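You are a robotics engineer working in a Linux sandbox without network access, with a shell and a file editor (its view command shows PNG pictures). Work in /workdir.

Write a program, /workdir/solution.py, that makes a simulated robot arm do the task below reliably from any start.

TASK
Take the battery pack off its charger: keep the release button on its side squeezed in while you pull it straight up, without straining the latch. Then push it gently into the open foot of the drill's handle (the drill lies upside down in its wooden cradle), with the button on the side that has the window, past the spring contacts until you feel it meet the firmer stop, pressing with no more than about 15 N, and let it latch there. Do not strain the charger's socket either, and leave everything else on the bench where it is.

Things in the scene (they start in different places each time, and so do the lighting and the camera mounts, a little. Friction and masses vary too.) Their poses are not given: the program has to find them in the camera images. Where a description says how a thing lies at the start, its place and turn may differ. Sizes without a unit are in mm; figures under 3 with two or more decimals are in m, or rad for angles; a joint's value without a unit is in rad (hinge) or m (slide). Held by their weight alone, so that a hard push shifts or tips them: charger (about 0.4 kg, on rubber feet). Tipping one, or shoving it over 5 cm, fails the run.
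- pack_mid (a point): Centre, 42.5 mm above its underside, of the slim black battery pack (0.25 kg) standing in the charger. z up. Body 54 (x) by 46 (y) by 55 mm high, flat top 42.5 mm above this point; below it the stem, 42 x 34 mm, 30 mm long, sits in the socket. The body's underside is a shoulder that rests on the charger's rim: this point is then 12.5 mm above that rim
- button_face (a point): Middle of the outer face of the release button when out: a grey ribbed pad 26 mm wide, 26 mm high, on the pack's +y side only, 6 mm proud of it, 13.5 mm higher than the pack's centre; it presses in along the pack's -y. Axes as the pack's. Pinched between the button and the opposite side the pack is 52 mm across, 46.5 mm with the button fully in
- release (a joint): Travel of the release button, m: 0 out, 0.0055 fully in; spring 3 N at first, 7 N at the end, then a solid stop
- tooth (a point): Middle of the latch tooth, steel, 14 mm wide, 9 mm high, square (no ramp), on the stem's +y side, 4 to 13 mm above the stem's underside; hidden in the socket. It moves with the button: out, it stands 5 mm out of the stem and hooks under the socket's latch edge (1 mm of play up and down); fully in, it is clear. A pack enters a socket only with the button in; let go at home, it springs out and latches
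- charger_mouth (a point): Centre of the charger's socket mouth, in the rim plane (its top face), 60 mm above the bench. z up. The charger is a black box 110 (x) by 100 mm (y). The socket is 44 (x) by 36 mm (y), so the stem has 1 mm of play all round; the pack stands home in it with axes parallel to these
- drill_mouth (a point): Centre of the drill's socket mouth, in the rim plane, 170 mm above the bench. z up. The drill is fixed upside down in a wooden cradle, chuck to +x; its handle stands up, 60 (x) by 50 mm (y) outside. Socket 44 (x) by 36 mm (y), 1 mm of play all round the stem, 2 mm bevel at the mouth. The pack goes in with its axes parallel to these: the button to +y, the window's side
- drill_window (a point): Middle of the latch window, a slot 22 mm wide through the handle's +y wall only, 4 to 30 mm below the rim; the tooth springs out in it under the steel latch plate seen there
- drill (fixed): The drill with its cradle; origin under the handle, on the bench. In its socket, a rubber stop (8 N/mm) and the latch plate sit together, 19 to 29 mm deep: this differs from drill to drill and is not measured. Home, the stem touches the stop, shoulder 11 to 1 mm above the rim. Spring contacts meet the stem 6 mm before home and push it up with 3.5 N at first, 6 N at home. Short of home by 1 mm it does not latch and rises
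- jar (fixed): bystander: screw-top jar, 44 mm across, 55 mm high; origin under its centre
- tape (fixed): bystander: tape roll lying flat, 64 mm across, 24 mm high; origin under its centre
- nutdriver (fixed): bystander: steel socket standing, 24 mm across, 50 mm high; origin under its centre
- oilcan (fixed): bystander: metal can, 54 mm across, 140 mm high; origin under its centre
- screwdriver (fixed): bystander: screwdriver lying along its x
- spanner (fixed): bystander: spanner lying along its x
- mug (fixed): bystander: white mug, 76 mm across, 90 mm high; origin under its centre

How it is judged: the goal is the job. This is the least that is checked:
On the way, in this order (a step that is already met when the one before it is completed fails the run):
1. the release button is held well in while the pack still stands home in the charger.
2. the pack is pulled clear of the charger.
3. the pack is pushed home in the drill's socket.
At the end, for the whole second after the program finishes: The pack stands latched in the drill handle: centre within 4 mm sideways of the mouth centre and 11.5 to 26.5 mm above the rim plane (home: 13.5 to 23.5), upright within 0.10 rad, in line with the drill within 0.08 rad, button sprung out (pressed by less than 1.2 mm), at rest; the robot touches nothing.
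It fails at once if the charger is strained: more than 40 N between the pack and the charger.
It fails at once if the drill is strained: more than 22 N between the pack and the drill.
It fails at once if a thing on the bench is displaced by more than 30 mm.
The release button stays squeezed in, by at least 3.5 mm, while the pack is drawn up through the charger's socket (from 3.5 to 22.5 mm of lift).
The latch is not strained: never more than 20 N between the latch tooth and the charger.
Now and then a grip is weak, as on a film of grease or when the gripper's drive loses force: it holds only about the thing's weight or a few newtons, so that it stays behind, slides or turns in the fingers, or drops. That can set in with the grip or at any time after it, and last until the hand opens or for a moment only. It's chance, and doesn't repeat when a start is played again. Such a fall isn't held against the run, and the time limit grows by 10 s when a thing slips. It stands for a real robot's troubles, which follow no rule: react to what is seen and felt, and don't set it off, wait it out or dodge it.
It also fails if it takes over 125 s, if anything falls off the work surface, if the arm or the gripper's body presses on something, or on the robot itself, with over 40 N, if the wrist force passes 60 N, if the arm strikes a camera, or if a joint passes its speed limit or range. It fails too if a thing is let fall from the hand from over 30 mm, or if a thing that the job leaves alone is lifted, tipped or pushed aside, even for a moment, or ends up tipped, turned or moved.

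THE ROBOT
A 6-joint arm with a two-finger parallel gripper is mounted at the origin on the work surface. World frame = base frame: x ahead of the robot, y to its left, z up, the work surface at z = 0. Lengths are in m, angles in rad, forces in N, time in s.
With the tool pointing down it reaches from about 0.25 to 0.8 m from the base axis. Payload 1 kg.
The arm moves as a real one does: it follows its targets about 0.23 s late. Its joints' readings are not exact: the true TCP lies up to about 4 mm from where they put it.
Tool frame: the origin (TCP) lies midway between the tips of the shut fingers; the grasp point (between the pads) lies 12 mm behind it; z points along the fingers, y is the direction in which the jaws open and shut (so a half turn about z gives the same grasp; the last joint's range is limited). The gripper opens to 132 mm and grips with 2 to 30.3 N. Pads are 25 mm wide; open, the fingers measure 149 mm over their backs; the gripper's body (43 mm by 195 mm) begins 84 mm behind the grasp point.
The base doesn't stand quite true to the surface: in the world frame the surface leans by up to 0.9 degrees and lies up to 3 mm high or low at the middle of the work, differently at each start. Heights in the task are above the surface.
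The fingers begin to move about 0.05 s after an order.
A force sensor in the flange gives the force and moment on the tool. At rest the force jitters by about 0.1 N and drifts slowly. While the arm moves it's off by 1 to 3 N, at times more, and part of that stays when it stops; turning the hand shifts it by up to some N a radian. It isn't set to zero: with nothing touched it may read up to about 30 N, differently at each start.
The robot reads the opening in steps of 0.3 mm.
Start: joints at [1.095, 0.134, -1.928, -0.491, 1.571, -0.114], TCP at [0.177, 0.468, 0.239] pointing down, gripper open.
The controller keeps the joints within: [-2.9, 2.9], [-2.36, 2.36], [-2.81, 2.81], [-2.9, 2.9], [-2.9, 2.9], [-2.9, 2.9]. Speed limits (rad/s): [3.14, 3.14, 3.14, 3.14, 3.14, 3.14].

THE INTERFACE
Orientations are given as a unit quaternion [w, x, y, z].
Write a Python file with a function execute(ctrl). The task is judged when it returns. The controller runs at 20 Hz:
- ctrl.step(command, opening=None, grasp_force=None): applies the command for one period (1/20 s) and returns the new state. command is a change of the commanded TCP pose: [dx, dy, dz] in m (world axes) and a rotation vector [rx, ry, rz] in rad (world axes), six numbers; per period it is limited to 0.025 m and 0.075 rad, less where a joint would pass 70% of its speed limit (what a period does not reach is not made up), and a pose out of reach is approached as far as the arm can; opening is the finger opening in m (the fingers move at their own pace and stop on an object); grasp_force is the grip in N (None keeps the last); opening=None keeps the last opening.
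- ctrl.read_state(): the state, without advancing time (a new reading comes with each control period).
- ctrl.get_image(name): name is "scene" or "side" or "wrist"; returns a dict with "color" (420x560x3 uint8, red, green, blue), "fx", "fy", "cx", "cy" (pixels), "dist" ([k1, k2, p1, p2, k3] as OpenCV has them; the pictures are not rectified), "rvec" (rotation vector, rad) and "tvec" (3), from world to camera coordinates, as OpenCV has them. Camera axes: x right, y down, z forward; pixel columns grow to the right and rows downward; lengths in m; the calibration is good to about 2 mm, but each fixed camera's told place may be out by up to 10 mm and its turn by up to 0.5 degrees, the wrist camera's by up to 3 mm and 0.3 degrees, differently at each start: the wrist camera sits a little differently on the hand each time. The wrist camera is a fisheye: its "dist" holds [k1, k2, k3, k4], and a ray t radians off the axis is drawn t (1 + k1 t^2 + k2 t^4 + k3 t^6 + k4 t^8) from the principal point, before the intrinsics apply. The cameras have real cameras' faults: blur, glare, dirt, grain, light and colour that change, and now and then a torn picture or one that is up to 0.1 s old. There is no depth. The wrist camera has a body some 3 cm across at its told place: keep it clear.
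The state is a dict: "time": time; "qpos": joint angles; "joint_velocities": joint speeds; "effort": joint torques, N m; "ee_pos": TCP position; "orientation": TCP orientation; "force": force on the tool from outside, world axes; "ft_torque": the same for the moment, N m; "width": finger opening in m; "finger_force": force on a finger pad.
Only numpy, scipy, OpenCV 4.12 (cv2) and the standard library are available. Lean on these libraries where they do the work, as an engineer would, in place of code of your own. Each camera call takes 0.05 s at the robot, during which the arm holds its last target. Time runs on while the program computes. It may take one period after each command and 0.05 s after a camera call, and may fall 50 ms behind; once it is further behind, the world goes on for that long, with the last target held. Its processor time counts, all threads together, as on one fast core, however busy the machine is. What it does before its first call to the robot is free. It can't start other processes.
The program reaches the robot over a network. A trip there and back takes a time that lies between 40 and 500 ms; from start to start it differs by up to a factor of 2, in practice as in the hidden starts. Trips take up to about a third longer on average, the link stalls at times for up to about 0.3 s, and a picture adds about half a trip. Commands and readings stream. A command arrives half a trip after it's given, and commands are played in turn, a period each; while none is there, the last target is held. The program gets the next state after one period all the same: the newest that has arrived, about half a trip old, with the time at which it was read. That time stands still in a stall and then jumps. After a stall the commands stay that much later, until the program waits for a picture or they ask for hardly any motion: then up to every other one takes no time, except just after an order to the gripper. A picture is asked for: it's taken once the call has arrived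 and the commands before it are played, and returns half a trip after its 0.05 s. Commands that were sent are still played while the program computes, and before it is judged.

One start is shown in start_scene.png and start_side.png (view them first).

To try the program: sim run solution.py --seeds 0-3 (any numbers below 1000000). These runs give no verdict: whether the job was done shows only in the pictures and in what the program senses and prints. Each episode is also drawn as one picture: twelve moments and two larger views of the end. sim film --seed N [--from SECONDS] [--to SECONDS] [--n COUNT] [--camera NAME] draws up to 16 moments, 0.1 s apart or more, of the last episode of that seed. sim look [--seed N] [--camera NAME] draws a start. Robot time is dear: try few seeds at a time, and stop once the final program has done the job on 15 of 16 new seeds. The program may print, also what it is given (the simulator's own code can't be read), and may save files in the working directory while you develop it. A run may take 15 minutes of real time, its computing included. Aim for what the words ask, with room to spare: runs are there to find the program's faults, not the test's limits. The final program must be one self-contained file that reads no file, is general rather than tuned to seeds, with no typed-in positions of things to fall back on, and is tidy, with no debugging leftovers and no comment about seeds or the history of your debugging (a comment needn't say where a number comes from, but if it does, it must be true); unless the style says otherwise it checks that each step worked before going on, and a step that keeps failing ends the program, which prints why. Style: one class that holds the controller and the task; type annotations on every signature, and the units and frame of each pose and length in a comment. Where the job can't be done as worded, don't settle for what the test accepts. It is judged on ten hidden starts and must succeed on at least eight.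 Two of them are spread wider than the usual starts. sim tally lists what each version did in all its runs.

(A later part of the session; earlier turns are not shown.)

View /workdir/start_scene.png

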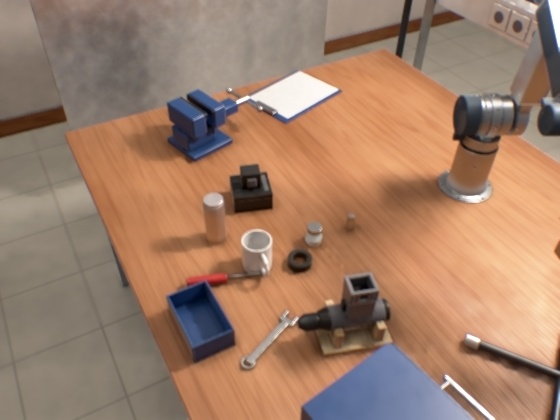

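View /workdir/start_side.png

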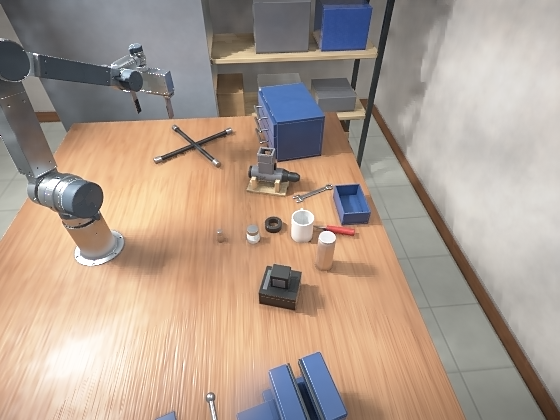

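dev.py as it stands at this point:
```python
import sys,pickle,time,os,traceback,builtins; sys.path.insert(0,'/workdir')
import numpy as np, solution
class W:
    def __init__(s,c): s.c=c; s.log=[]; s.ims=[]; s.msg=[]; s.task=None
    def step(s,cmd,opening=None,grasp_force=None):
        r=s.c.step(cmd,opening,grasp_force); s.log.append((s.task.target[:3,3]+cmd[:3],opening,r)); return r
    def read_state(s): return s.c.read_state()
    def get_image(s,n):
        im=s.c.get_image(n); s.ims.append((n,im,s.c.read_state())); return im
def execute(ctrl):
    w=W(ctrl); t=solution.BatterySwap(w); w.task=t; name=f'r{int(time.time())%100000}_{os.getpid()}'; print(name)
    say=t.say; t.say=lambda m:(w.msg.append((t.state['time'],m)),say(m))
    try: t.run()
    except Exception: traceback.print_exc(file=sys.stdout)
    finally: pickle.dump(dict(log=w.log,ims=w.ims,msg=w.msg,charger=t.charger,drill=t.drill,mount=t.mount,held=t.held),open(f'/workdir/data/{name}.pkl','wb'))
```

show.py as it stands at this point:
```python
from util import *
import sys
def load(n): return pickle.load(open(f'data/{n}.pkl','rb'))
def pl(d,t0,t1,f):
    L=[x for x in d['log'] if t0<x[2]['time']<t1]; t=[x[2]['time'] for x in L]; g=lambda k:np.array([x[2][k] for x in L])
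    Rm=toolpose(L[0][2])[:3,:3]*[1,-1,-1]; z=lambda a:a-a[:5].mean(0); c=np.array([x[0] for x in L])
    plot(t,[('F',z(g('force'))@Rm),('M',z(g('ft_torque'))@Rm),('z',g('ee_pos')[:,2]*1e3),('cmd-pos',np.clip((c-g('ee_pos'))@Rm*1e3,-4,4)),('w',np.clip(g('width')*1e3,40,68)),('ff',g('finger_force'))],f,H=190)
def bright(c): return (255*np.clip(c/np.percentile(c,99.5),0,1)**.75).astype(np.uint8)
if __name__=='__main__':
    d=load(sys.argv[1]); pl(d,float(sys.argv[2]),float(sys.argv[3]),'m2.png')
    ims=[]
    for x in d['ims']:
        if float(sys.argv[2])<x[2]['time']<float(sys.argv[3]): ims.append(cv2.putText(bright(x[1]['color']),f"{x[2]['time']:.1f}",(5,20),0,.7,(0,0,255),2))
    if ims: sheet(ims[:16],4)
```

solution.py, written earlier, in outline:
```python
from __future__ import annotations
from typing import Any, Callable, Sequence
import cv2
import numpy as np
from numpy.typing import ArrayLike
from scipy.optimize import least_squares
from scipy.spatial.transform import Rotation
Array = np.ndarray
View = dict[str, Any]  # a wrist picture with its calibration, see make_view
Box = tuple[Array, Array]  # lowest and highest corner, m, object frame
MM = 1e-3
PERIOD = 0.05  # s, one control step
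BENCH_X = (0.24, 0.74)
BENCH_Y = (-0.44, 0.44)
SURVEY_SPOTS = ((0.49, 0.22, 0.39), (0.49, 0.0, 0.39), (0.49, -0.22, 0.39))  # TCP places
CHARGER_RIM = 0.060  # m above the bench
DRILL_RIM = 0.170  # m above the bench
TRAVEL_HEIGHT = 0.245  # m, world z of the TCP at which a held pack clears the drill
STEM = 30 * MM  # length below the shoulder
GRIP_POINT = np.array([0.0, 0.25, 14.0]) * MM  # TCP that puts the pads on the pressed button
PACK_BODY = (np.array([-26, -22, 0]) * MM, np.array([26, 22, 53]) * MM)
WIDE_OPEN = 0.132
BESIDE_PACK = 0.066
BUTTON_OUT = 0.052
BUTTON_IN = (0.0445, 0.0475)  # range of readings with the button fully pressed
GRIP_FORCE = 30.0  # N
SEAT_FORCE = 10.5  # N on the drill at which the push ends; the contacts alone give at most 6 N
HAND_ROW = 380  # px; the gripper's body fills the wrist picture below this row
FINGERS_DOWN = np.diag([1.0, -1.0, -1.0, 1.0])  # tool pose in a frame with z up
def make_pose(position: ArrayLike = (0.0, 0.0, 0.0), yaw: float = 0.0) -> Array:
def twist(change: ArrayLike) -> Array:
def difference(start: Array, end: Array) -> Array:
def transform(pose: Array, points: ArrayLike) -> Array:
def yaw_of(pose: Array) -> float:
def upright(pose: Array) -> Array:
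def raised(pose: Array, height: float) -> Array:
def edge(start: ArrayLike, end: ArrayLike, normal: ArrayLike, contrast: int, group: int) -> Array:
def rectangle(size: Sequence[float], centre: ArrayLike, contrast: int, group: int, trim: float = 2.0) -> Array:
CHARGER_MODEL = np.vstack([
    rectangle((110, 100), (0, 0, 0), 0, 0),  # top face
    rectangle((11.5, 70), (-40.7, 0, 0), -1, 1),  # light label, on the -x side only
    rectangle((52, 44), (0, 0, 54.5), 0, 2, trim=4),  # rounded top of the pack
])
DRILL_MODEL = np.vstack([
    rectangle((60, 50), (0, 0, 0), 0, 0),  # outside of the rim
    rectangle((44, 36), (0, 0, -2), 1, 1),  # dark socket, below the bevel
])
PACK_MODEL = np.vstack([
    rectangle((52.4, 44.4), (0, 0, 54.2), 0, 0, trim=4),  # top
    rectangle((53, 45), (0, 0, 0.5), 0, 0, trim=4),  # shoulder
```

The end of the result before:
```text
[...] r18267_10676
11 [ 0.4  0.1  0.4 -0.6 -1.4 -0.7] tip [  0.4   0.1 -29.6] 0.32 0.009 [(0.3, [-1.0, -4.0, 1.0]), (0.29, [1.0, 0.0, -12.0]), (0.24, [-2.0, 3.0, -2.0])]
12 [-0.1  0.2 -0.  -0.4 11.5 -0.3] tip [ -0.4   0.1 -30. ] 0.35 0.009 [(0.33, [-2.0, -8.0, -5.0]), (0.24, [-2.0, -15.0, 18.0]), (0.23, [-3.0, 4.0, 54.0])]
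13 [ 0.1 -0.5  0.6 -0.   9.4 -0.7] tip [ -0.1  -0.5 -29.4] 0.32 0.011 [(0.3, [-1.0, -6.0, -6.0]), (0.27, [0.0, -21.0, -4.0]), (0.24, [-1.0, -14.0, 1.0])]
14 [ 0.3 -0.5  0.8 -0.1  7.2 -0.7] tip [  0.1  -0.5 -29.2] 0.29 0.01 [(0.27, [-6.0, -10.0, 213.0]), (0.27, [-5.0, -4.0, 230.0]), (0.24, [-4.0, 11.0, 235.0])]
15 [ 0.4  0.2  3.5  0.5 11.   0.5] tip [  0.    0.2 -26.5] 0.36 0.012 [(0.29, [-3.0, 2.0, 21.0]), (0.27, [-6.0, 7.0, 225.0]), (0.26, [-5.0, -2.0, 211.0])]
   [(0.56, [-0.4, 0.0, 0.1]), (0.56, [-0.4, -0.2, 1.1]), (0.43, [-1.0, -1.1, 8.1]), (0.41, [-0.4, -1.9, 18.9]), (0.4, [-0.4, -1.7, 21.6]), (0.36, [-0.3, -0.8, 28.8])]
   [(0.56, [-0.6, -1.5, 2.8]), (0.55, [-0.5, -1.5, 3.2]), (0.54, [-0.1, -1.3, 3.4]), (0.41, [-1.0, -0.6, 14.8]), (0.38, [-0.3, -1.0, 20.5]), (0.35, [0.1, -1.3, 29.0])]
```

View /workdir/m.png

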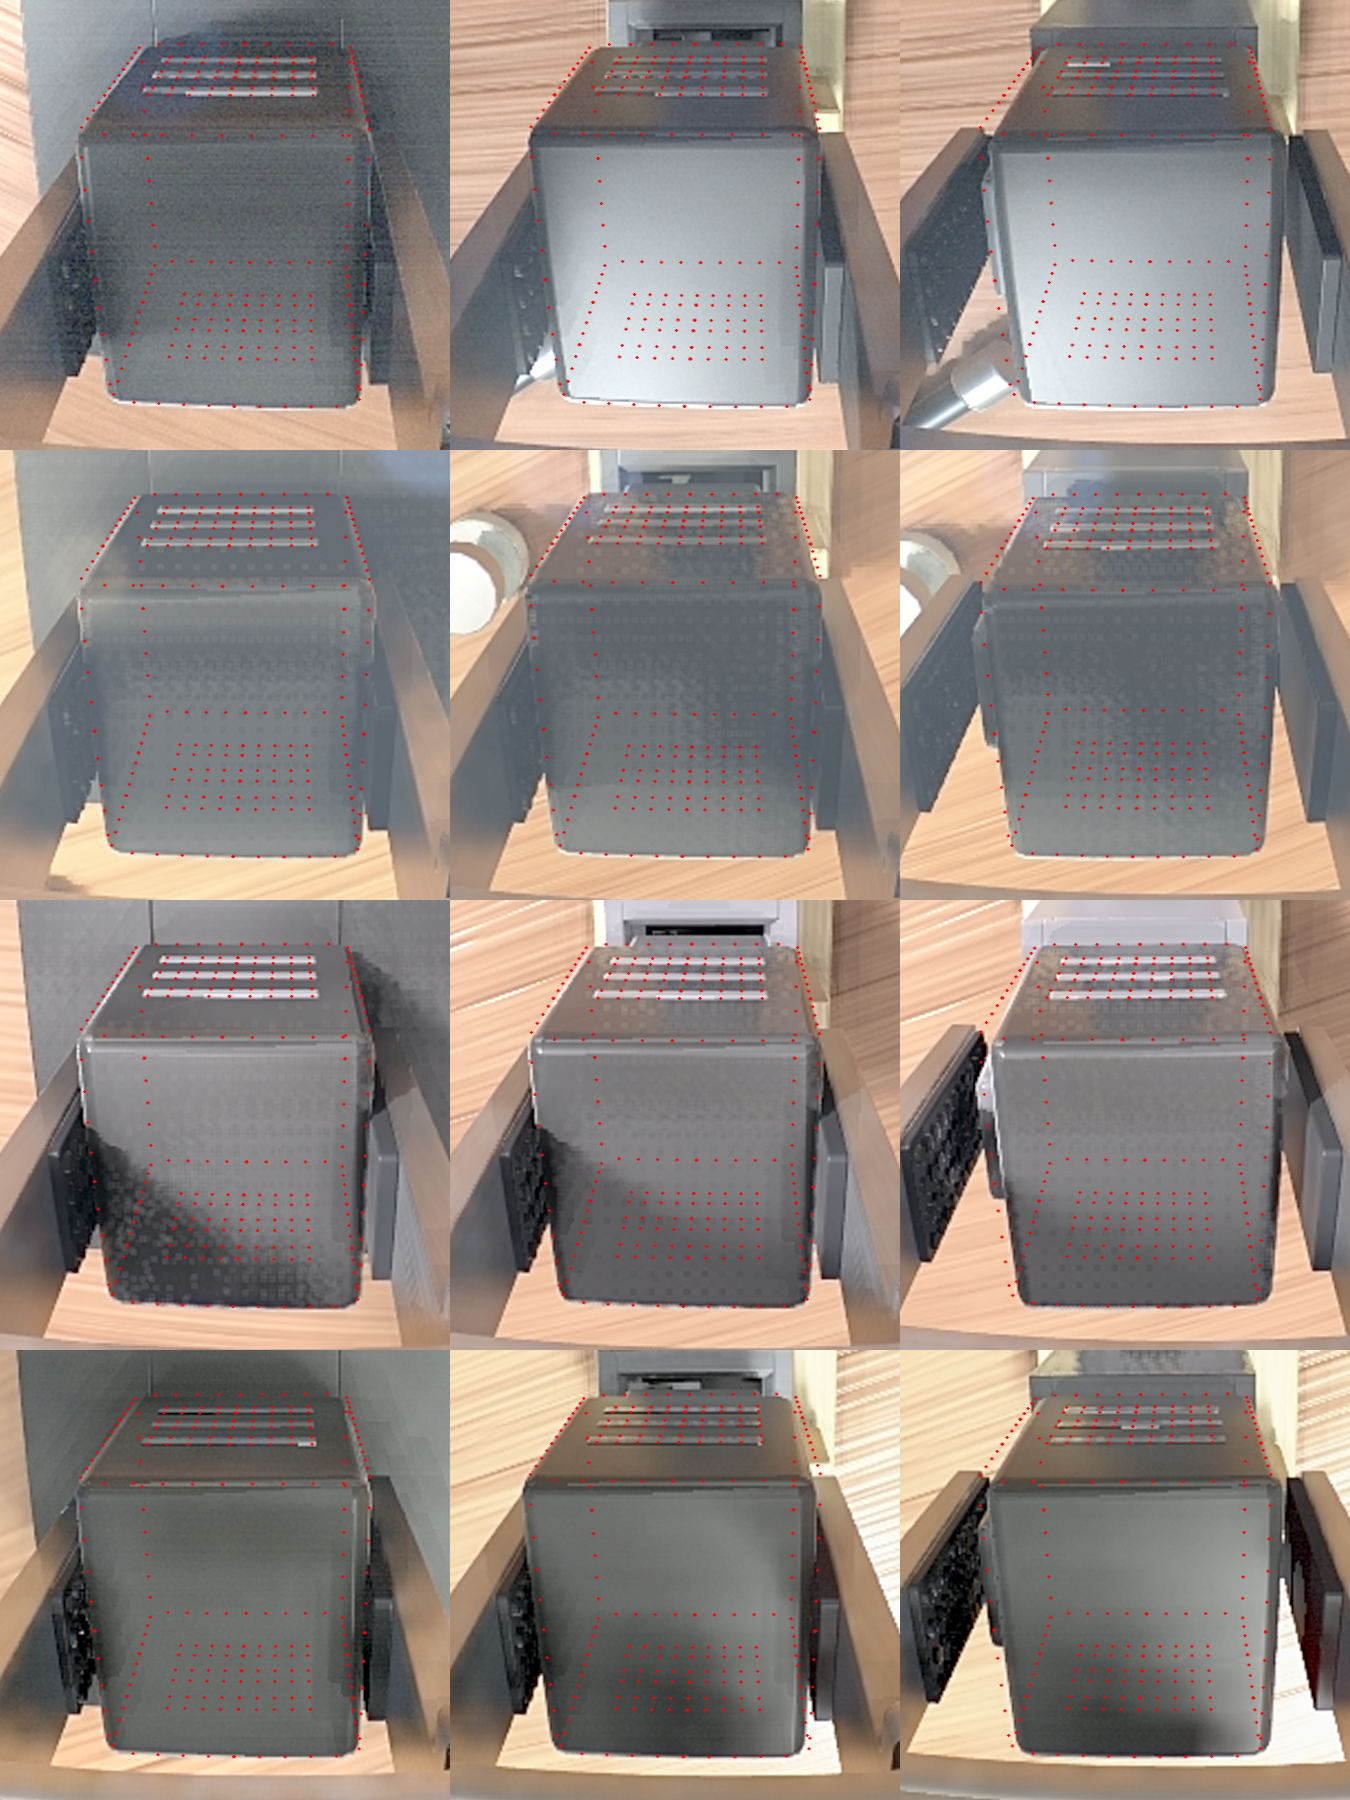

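```bash
cd /workdir; cat > probe3.py <<'E'
import sys; sys.path.insert(0,'/workdir')
import dev, solution
from solution import *
def run(self):
    self.survey(); self.measure(); truth=[]
    for dx,dz,a in ((0,0,0),(0,4,0),(0,10,0),(0,18,0),(3,8,.12),(-3,12,-.15),(0,5,.28),(2,15,-.3),(0,-6,0)):
        g=self.charger@make_pose((dx*MM,.7*MM,(26+dz)*MM))@twist([0,0,0,0,a,0])@make_pose((0,0,-12*MM))@FINGERS_DOWN
        self.move(g,speed=.07,opening=BESIDE_PACK); self.settle(); self.wait(.3)
        for opening in np.arange(0.060, 0.044, -0.8 * MM): self.step(opening=opening)
        self.wait(.6,.03); self.look(); self.say(f'{dx} {dz} {a} {self.state["width"]}'); self.wait(.8,BESIDE_PACK)
solution.BatterySwap.run=run
execute=dev.execute
E
sim run probe3.py --seeds 21,29 | grep -v drawn;  sim run dev.py --seeds 30-37 | grep -v drawn
```

```text
seed 21: ran (72.24 s, 0.87 s of it while the program computed)
  peaks (forces smoothed over 0.04 s; joint_speed as a share of its limit): {'wrist_N': 10.84, 'joint_speed': 0.53}
  printed:
    r18506_17359
       6.0 s  survey: edge support 0.72 for the drill, [0.6  0.35 0.5  0.34 0.4  0.35 0.33 0.39] for the charger
      24.3 s  charger 0.85 [ 582.3   98.2   64.8  -11.1   -1.9 -409.2] mount [-0.4 -1.2 -0.9 -0.2  4.2 -4.9]
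      24.3 s  drill 0.59 [ 5.588e+02 -2.045e+02  1.766e+02 -3.800e+00  2.000e-01 -3.883e+02]
      28.8 s  0 0 0 0.04579899999999999
      34.1 s  0 4 0 0.04579899999999999
      39.6 s  0 10 0 0.04579899999999999
      45.0 s  0 18 0 0.04606999999999999
      49.7 s  3 8 0.12 0.04579899999999999
      54.6 s  -3 12 -0.15 0.04579899999999999
      59.5 s  0 5 0.28 0.04579899999999999
      64.8 s  2 15 -0.3 0.04579899999999999
      69.7 s  0 -6 0 0.04579899999999999
seed 29: ran (75.53 s, 0.82 s of it while the program computed)
  peaks (forces smoothed over 0.04 s; joint_speed as a share of its limit): {'wrist_N': 31.21, 'joint_speed': 0.54}
  printed:
    r18506_17358
       6.3 s  survey: edge support 0.63 for the drill, [0.59 0.41 0.47 0.33 0.39 0.32 0.35 0.37] for the charger
      25.1 s  charger 0.82 [ 478.3  198.1   61.7  -22.4    0.7 -231.2] mount [ 0.2  0.9 -0.2 -1.3  0.7 -8.7]
      25.1 s  drill 0.77 [ 5.814e+02 -1.343e+02  1.768e+02 -7.300e+00 -3.000e-01 -1.179e+02]
      29.8 s  0 0 0 0.04606999999999999
      35.4 s  0 4 0 0.04579899999999999
      41.1 s  0 10 0 0.04579899999999999
      46.8 s  0 18 0 0.04579899999999999
      51.5 s  3 8 0.12 0.04579899999999999
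      57.2 s  -3 12 -0.15 0.04579899999999999
      62.5 s  0 5 0.28 0.04579899999999999
      67.9 s  2 15 -0.3 0.04579899999999999
      73.0 s  0 -6 0 0.04579899999999999
2 run
seed 30: ran (65.67 s, 0.82 s of it while the program computed)
  peaks (forces smoothed over 0.04 s; joint_speed as a share of its limit): {'wrist_N': 10.15, 'joint_speed': 0.4}
  printed:
    r18556_20556
       5.7 s  survey: edge support 0.65 for the drill, [0.78 0.58 0.59 0.64 0.34 0.36 0.29 0.34] for the charger
      24.5 s  charger 0.85 [437.1 306.3  55.8  -8.1  -9.7  96.4] mount [ 0.8  1.7 -0.3  2.4 -2.8 -7.3]
      24.5 s  drill 0.80 [ 642.7 -196.6  172.1   -7.7   -1.6 -390. ]
      28.4 s  closing
      30.2 s  gripped 45.8 30.0 [-0.6 -1.3  0.3]
      33.0 s  lifted 45.8 30.0 [ 0.3 -0.1 -3.3]
      38.6 s  above 45.8 30.0 [ 1.8 -1.4 -1.8]
      57.5 s  pushed 28.8 [-4.4  1.7 11.3]
      60.6 s  released 51.5
seed 31: ran (52.91 s, 0.87 s of it while the program computed)
  peaks (forces smoothed over 0.04 s; joint_speed as a share of its limit): {'wrist_N': 9.44, 'joint_speed': 0.46}
  printed:
    r18556_20557
       5.7 s  survey: edge support 0.74 for the drill, [0.79 0.38 0.63 0.35 0.35 0.29 0.29 0.21] for the charger
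      24.7 s  charger 0.79 [ 608.9 -313.7   63.2    2.9   -7.4  -25.1] mount [ 2.4 -1.  -0.4  1.8  2.9 -0.3]
      24.7 s  drill 0.58 [ 497.2  190.3  173.7    2.4   -4.4 -320.5]
      28.8 s  closing
      30.6 s  gripped 45.8 30.0 [ 0.3 -2.  -0.3]
      33.3 s  lifted 45.8 30.0 [-0.9 -0.2 -2.3]
      38.7 s  above 45.8 30.0 [-0.1  0.2 -1.5]
      44.9 s  pushed 1.1 [-4.8 -2.2  9.7]
      48.0 s  released 54.5
seed 32: ran (70.08 s, 0.82 s of it while the program computed)
  peaks (forces smoothed over 0.04 s; joint_speed as a share of its limit): {'wrist_N': 8.51, 'joint_speed': 0.39}
  printed:
    r18556_20560
       6.3 s  survey: edge support 0.86 for the drill, [0.76 0.45 0.63 0.37 0.44 0.26 0.51 0.29] for the charger
      27.5 s  charger 0.79 [ 645.8 -201.2   66.6    2.3   -1.9 -174.5] mount [ 0.2  0.1 -0.3  1.2 -1.6 -0.7]
      27.5 s  drill 0.82 [485.3 315.9 174.6  -6.    2.3 176.2]
      31.6 s  closing
      33.8 s  gripped 45.8 30.0 [-0.7 -0.8 -0. ]
      36.8 s  lifted 45.8 30.0 [ 0.1 -0.4 -3.2]
      42.7 s  above 45.8 30.0 [-0.3 -1.4 -3. ]
      61.3 s  pushed 26.5 [-1.2 -1.3 11.8]
      64.6 s  released 53.7
seed 33: ran (66.03 s, 0.82 s of it while the program computed)
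  peaks (forces smoothed over 0.04 s; joint_speed as a share of its limit): {'wrist_N': 11.53, 'joint_speed': 0.4}
  printed:
    r18556_20563
       5.5 s  survey: edge support 0.89 for the drill, [0.76 0.53 0.58 0.46 0.42 0.36 0.42 0.38] for the charger
      25.1 s  charger 0.85 [ 432.3 -320.3   64.3   -1.9   15.1 -242.6] mount [ 0.3 -1.6 -0.8  3.9 -0.8  0. ]
      25.1 s  drill 0.81 [429.4 271.7 172.1  -4.3   1.3  48. ]
      29.0 s  closing
      31.1 s  gripped 46.1 29.9 [ 0.4 -0.5  0.6]
      33.9 s  lifted 46.1 29.9 [ 0.8 -0.1 -2.6]
      39.6 s  above 46.1 29.9 [ 0.5  1.2 -1.5]
      58.1 s  pushed 27.3 [-5.  -5.7 12.2]
      61.1 s  released 52.3
seed 34: ran (65.18 s, 0.79 s of it while the program computed)
  peaks (forces smoothed over 0.04 s; joint_speed as a share of its limit): {'wrist_N': 7.77, 'joint_speed': 0.39}
  printed:
    r18590_23861
       5.8 s  survey: edge support 0.61 for the drill, [0.78 0.55 0.58 0.62 0.43 0.31 0.33 0.33] for the charger
      24.8 s  charger 0.88 [480.  340.4  61.6  -1.1   1.1 155.1] mount [-0.4  1.8 -0.5  0.5 -0.6 -5.9]
      24.8 s  drill 0.76 [ 555.7 -258.2  169.7   -5.9    6.4  402.1]
      28.7 s  closing
      30.6 s  gripped 45.8 30.0 [-0.3 -1.5  1.4]
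      33.4 s  lifted 45.8 30.0 [ 0.1 -0.5 -3.7]
      39.4 s  above 45.8 30.0 [-0.5 -0.2 -3.1]
      56.8 s  pushed 25.7 [-0.  -0.5 11.9]
      60.1 s  released 52.8
seed 35: ran (70.4 s, 0.72 s of it while the program computed)
  peaks (forces smoothed over 0.04 s; joint_speed as a share of its limit): {'wrist_N': 11.7, 'joint_speed': 0.42}
  printed:
    r18596_24544
       6.4 s  survey: edge support 0.70 for the drill, [0.73 0.45 0.57 0.44 0.34 0.28 0.29 0.33] for the charger
      27.2 s  charger 0.85 [ 5.655e+02 -3.241e+02  5.900e+01 -2.000e-01  3.000e+00  4.518e+02] mount [ 1.2  1.4  0.4 -1.5 -2.1 -4.8]
      27.2 s  drill 0.68 [ 4.220e+02  2.073e+02  1.729e+02 -2.000e-01 -7.000e-01  4.122e+02]
      31.3 s  closing
      33.5 s  gripped 45.8 30.0 [ 0.6 -0.9  0.1]
      36.6 s  lifted 45.8 30.0 [ 0.1 -0.1 -2.3]
      42.5 s  above 45.8 30.0 [-0.6  0.3 -1.9]
      61.5 s  pushed 29.0 [-4.3 -1.9 12.6]
      64.9 s  released 52.8
seed 36: ran (66.09 s, 0.78 s of it while the program computed)
  peaks (forces smoothed over 0.04 s; joint_speed as a share of its limit): {'wrist_N': 10.53, 'joint_speed': 0.41}
  printed:
    r18598_24635
       6.5 s  survey: edge support 0.64 for the drill, [0.74 0.39 0.57 0.43 0.47 0.34 0.36 0.47] for the charger
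      26.1 s  charger 0.83 [ 4.760e+02  2.498e+02  6.300e+01  5.700e+00  1.000e-01 -9.610e+01] mount [-0.1 -1.  -0.8 -0.8  4.3 -4.6]
      26.1 s  drill 0.74 [ 516.  -205.7  174.5   -2.6    1.8  378.1]
      30.1 s  closing
      32.5 s  gripped 45.8 30.0 [-0.2 -0.3 -0.2]
      35.6 s  lifted 45.8 30.0 [ 0.  -0.  -2.1]
      41.1 s  above 45.8 30.0 [ 1.  -1.  -1.7]
      57.1 s  pushed 22.0 [-3.8  0.6 12.5]
      60.5 s  released 53.4
seed 37: ran (69.23 s, 0.86 s of it while the program computed)
  peaks (forces smoothed over 0.04 s; joint_speed as a share of its limit): {'wrist_N': 9.62, 'joint_speed': 0.55}
  printed:
    r18598_24638
       6.3 s  survey: edge support 0.66 for the drill, [0.66 0.43 0.51 0.39 0.4  0.29 0.29 0.28] for the charger
      26.9 s  charger 0.82 [ 573.  -150.9   61.4   -7.4    4.8  207. ] mount [-0.3 -0.3 -0.5 -3.   0.4 -0.4]
      26.9 s  drill 0.72 [ 483.2  131.7  167.3   -3.    -7.2 -428.2]
      30.9 s  closing
      33.2 s  gripped 46.1 29.8 [ 0.3 -0.7 -0.1]
      36.2 s  lifted 46.1 29.8 [-0.3 -0.8 -3.5]
      41.0 s  above 46.1 29.8 [ 3.7 -0.1 -2.9]
      60.3 s  pushed 23.4 [ 0.8 -3.5 11.6]
      63.6 s  released 52.8
8 run
```

```bash
cd /workdir; cat > t7.py <<'E'
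from show import *
from solution import *
d=load('r18556_20557'); pl(d,28,49,'m2.png')
def imm(i):
    v=remounted(make_view(d['ims'][i][1],np.eye(4),.1),d['mount']);c=v['camera']; return dict(d['ims'][i][1],rvec=cv2.Rodrigues(c[:3,:3])[0].ravel(),tvec=c[:3,3])
sheet([overlay(imm(i),DRILL_MODEL,d['drill'],450) for i in (3,4,5,6)]+[overlay(imm(i),CHARGER_MODEL,d['charger'],450) for i in (7,8,9,10)]+[overlay(imm(11),CHARGER_MODEL,d['charger'],450)]+[overlay(imm(i),DRILL_MODEL,d['drill'],450,110) for i in (13,14,17)],4)
E
python3 t7.py
```

View /workdir/m.png

View /workdir/m2.png

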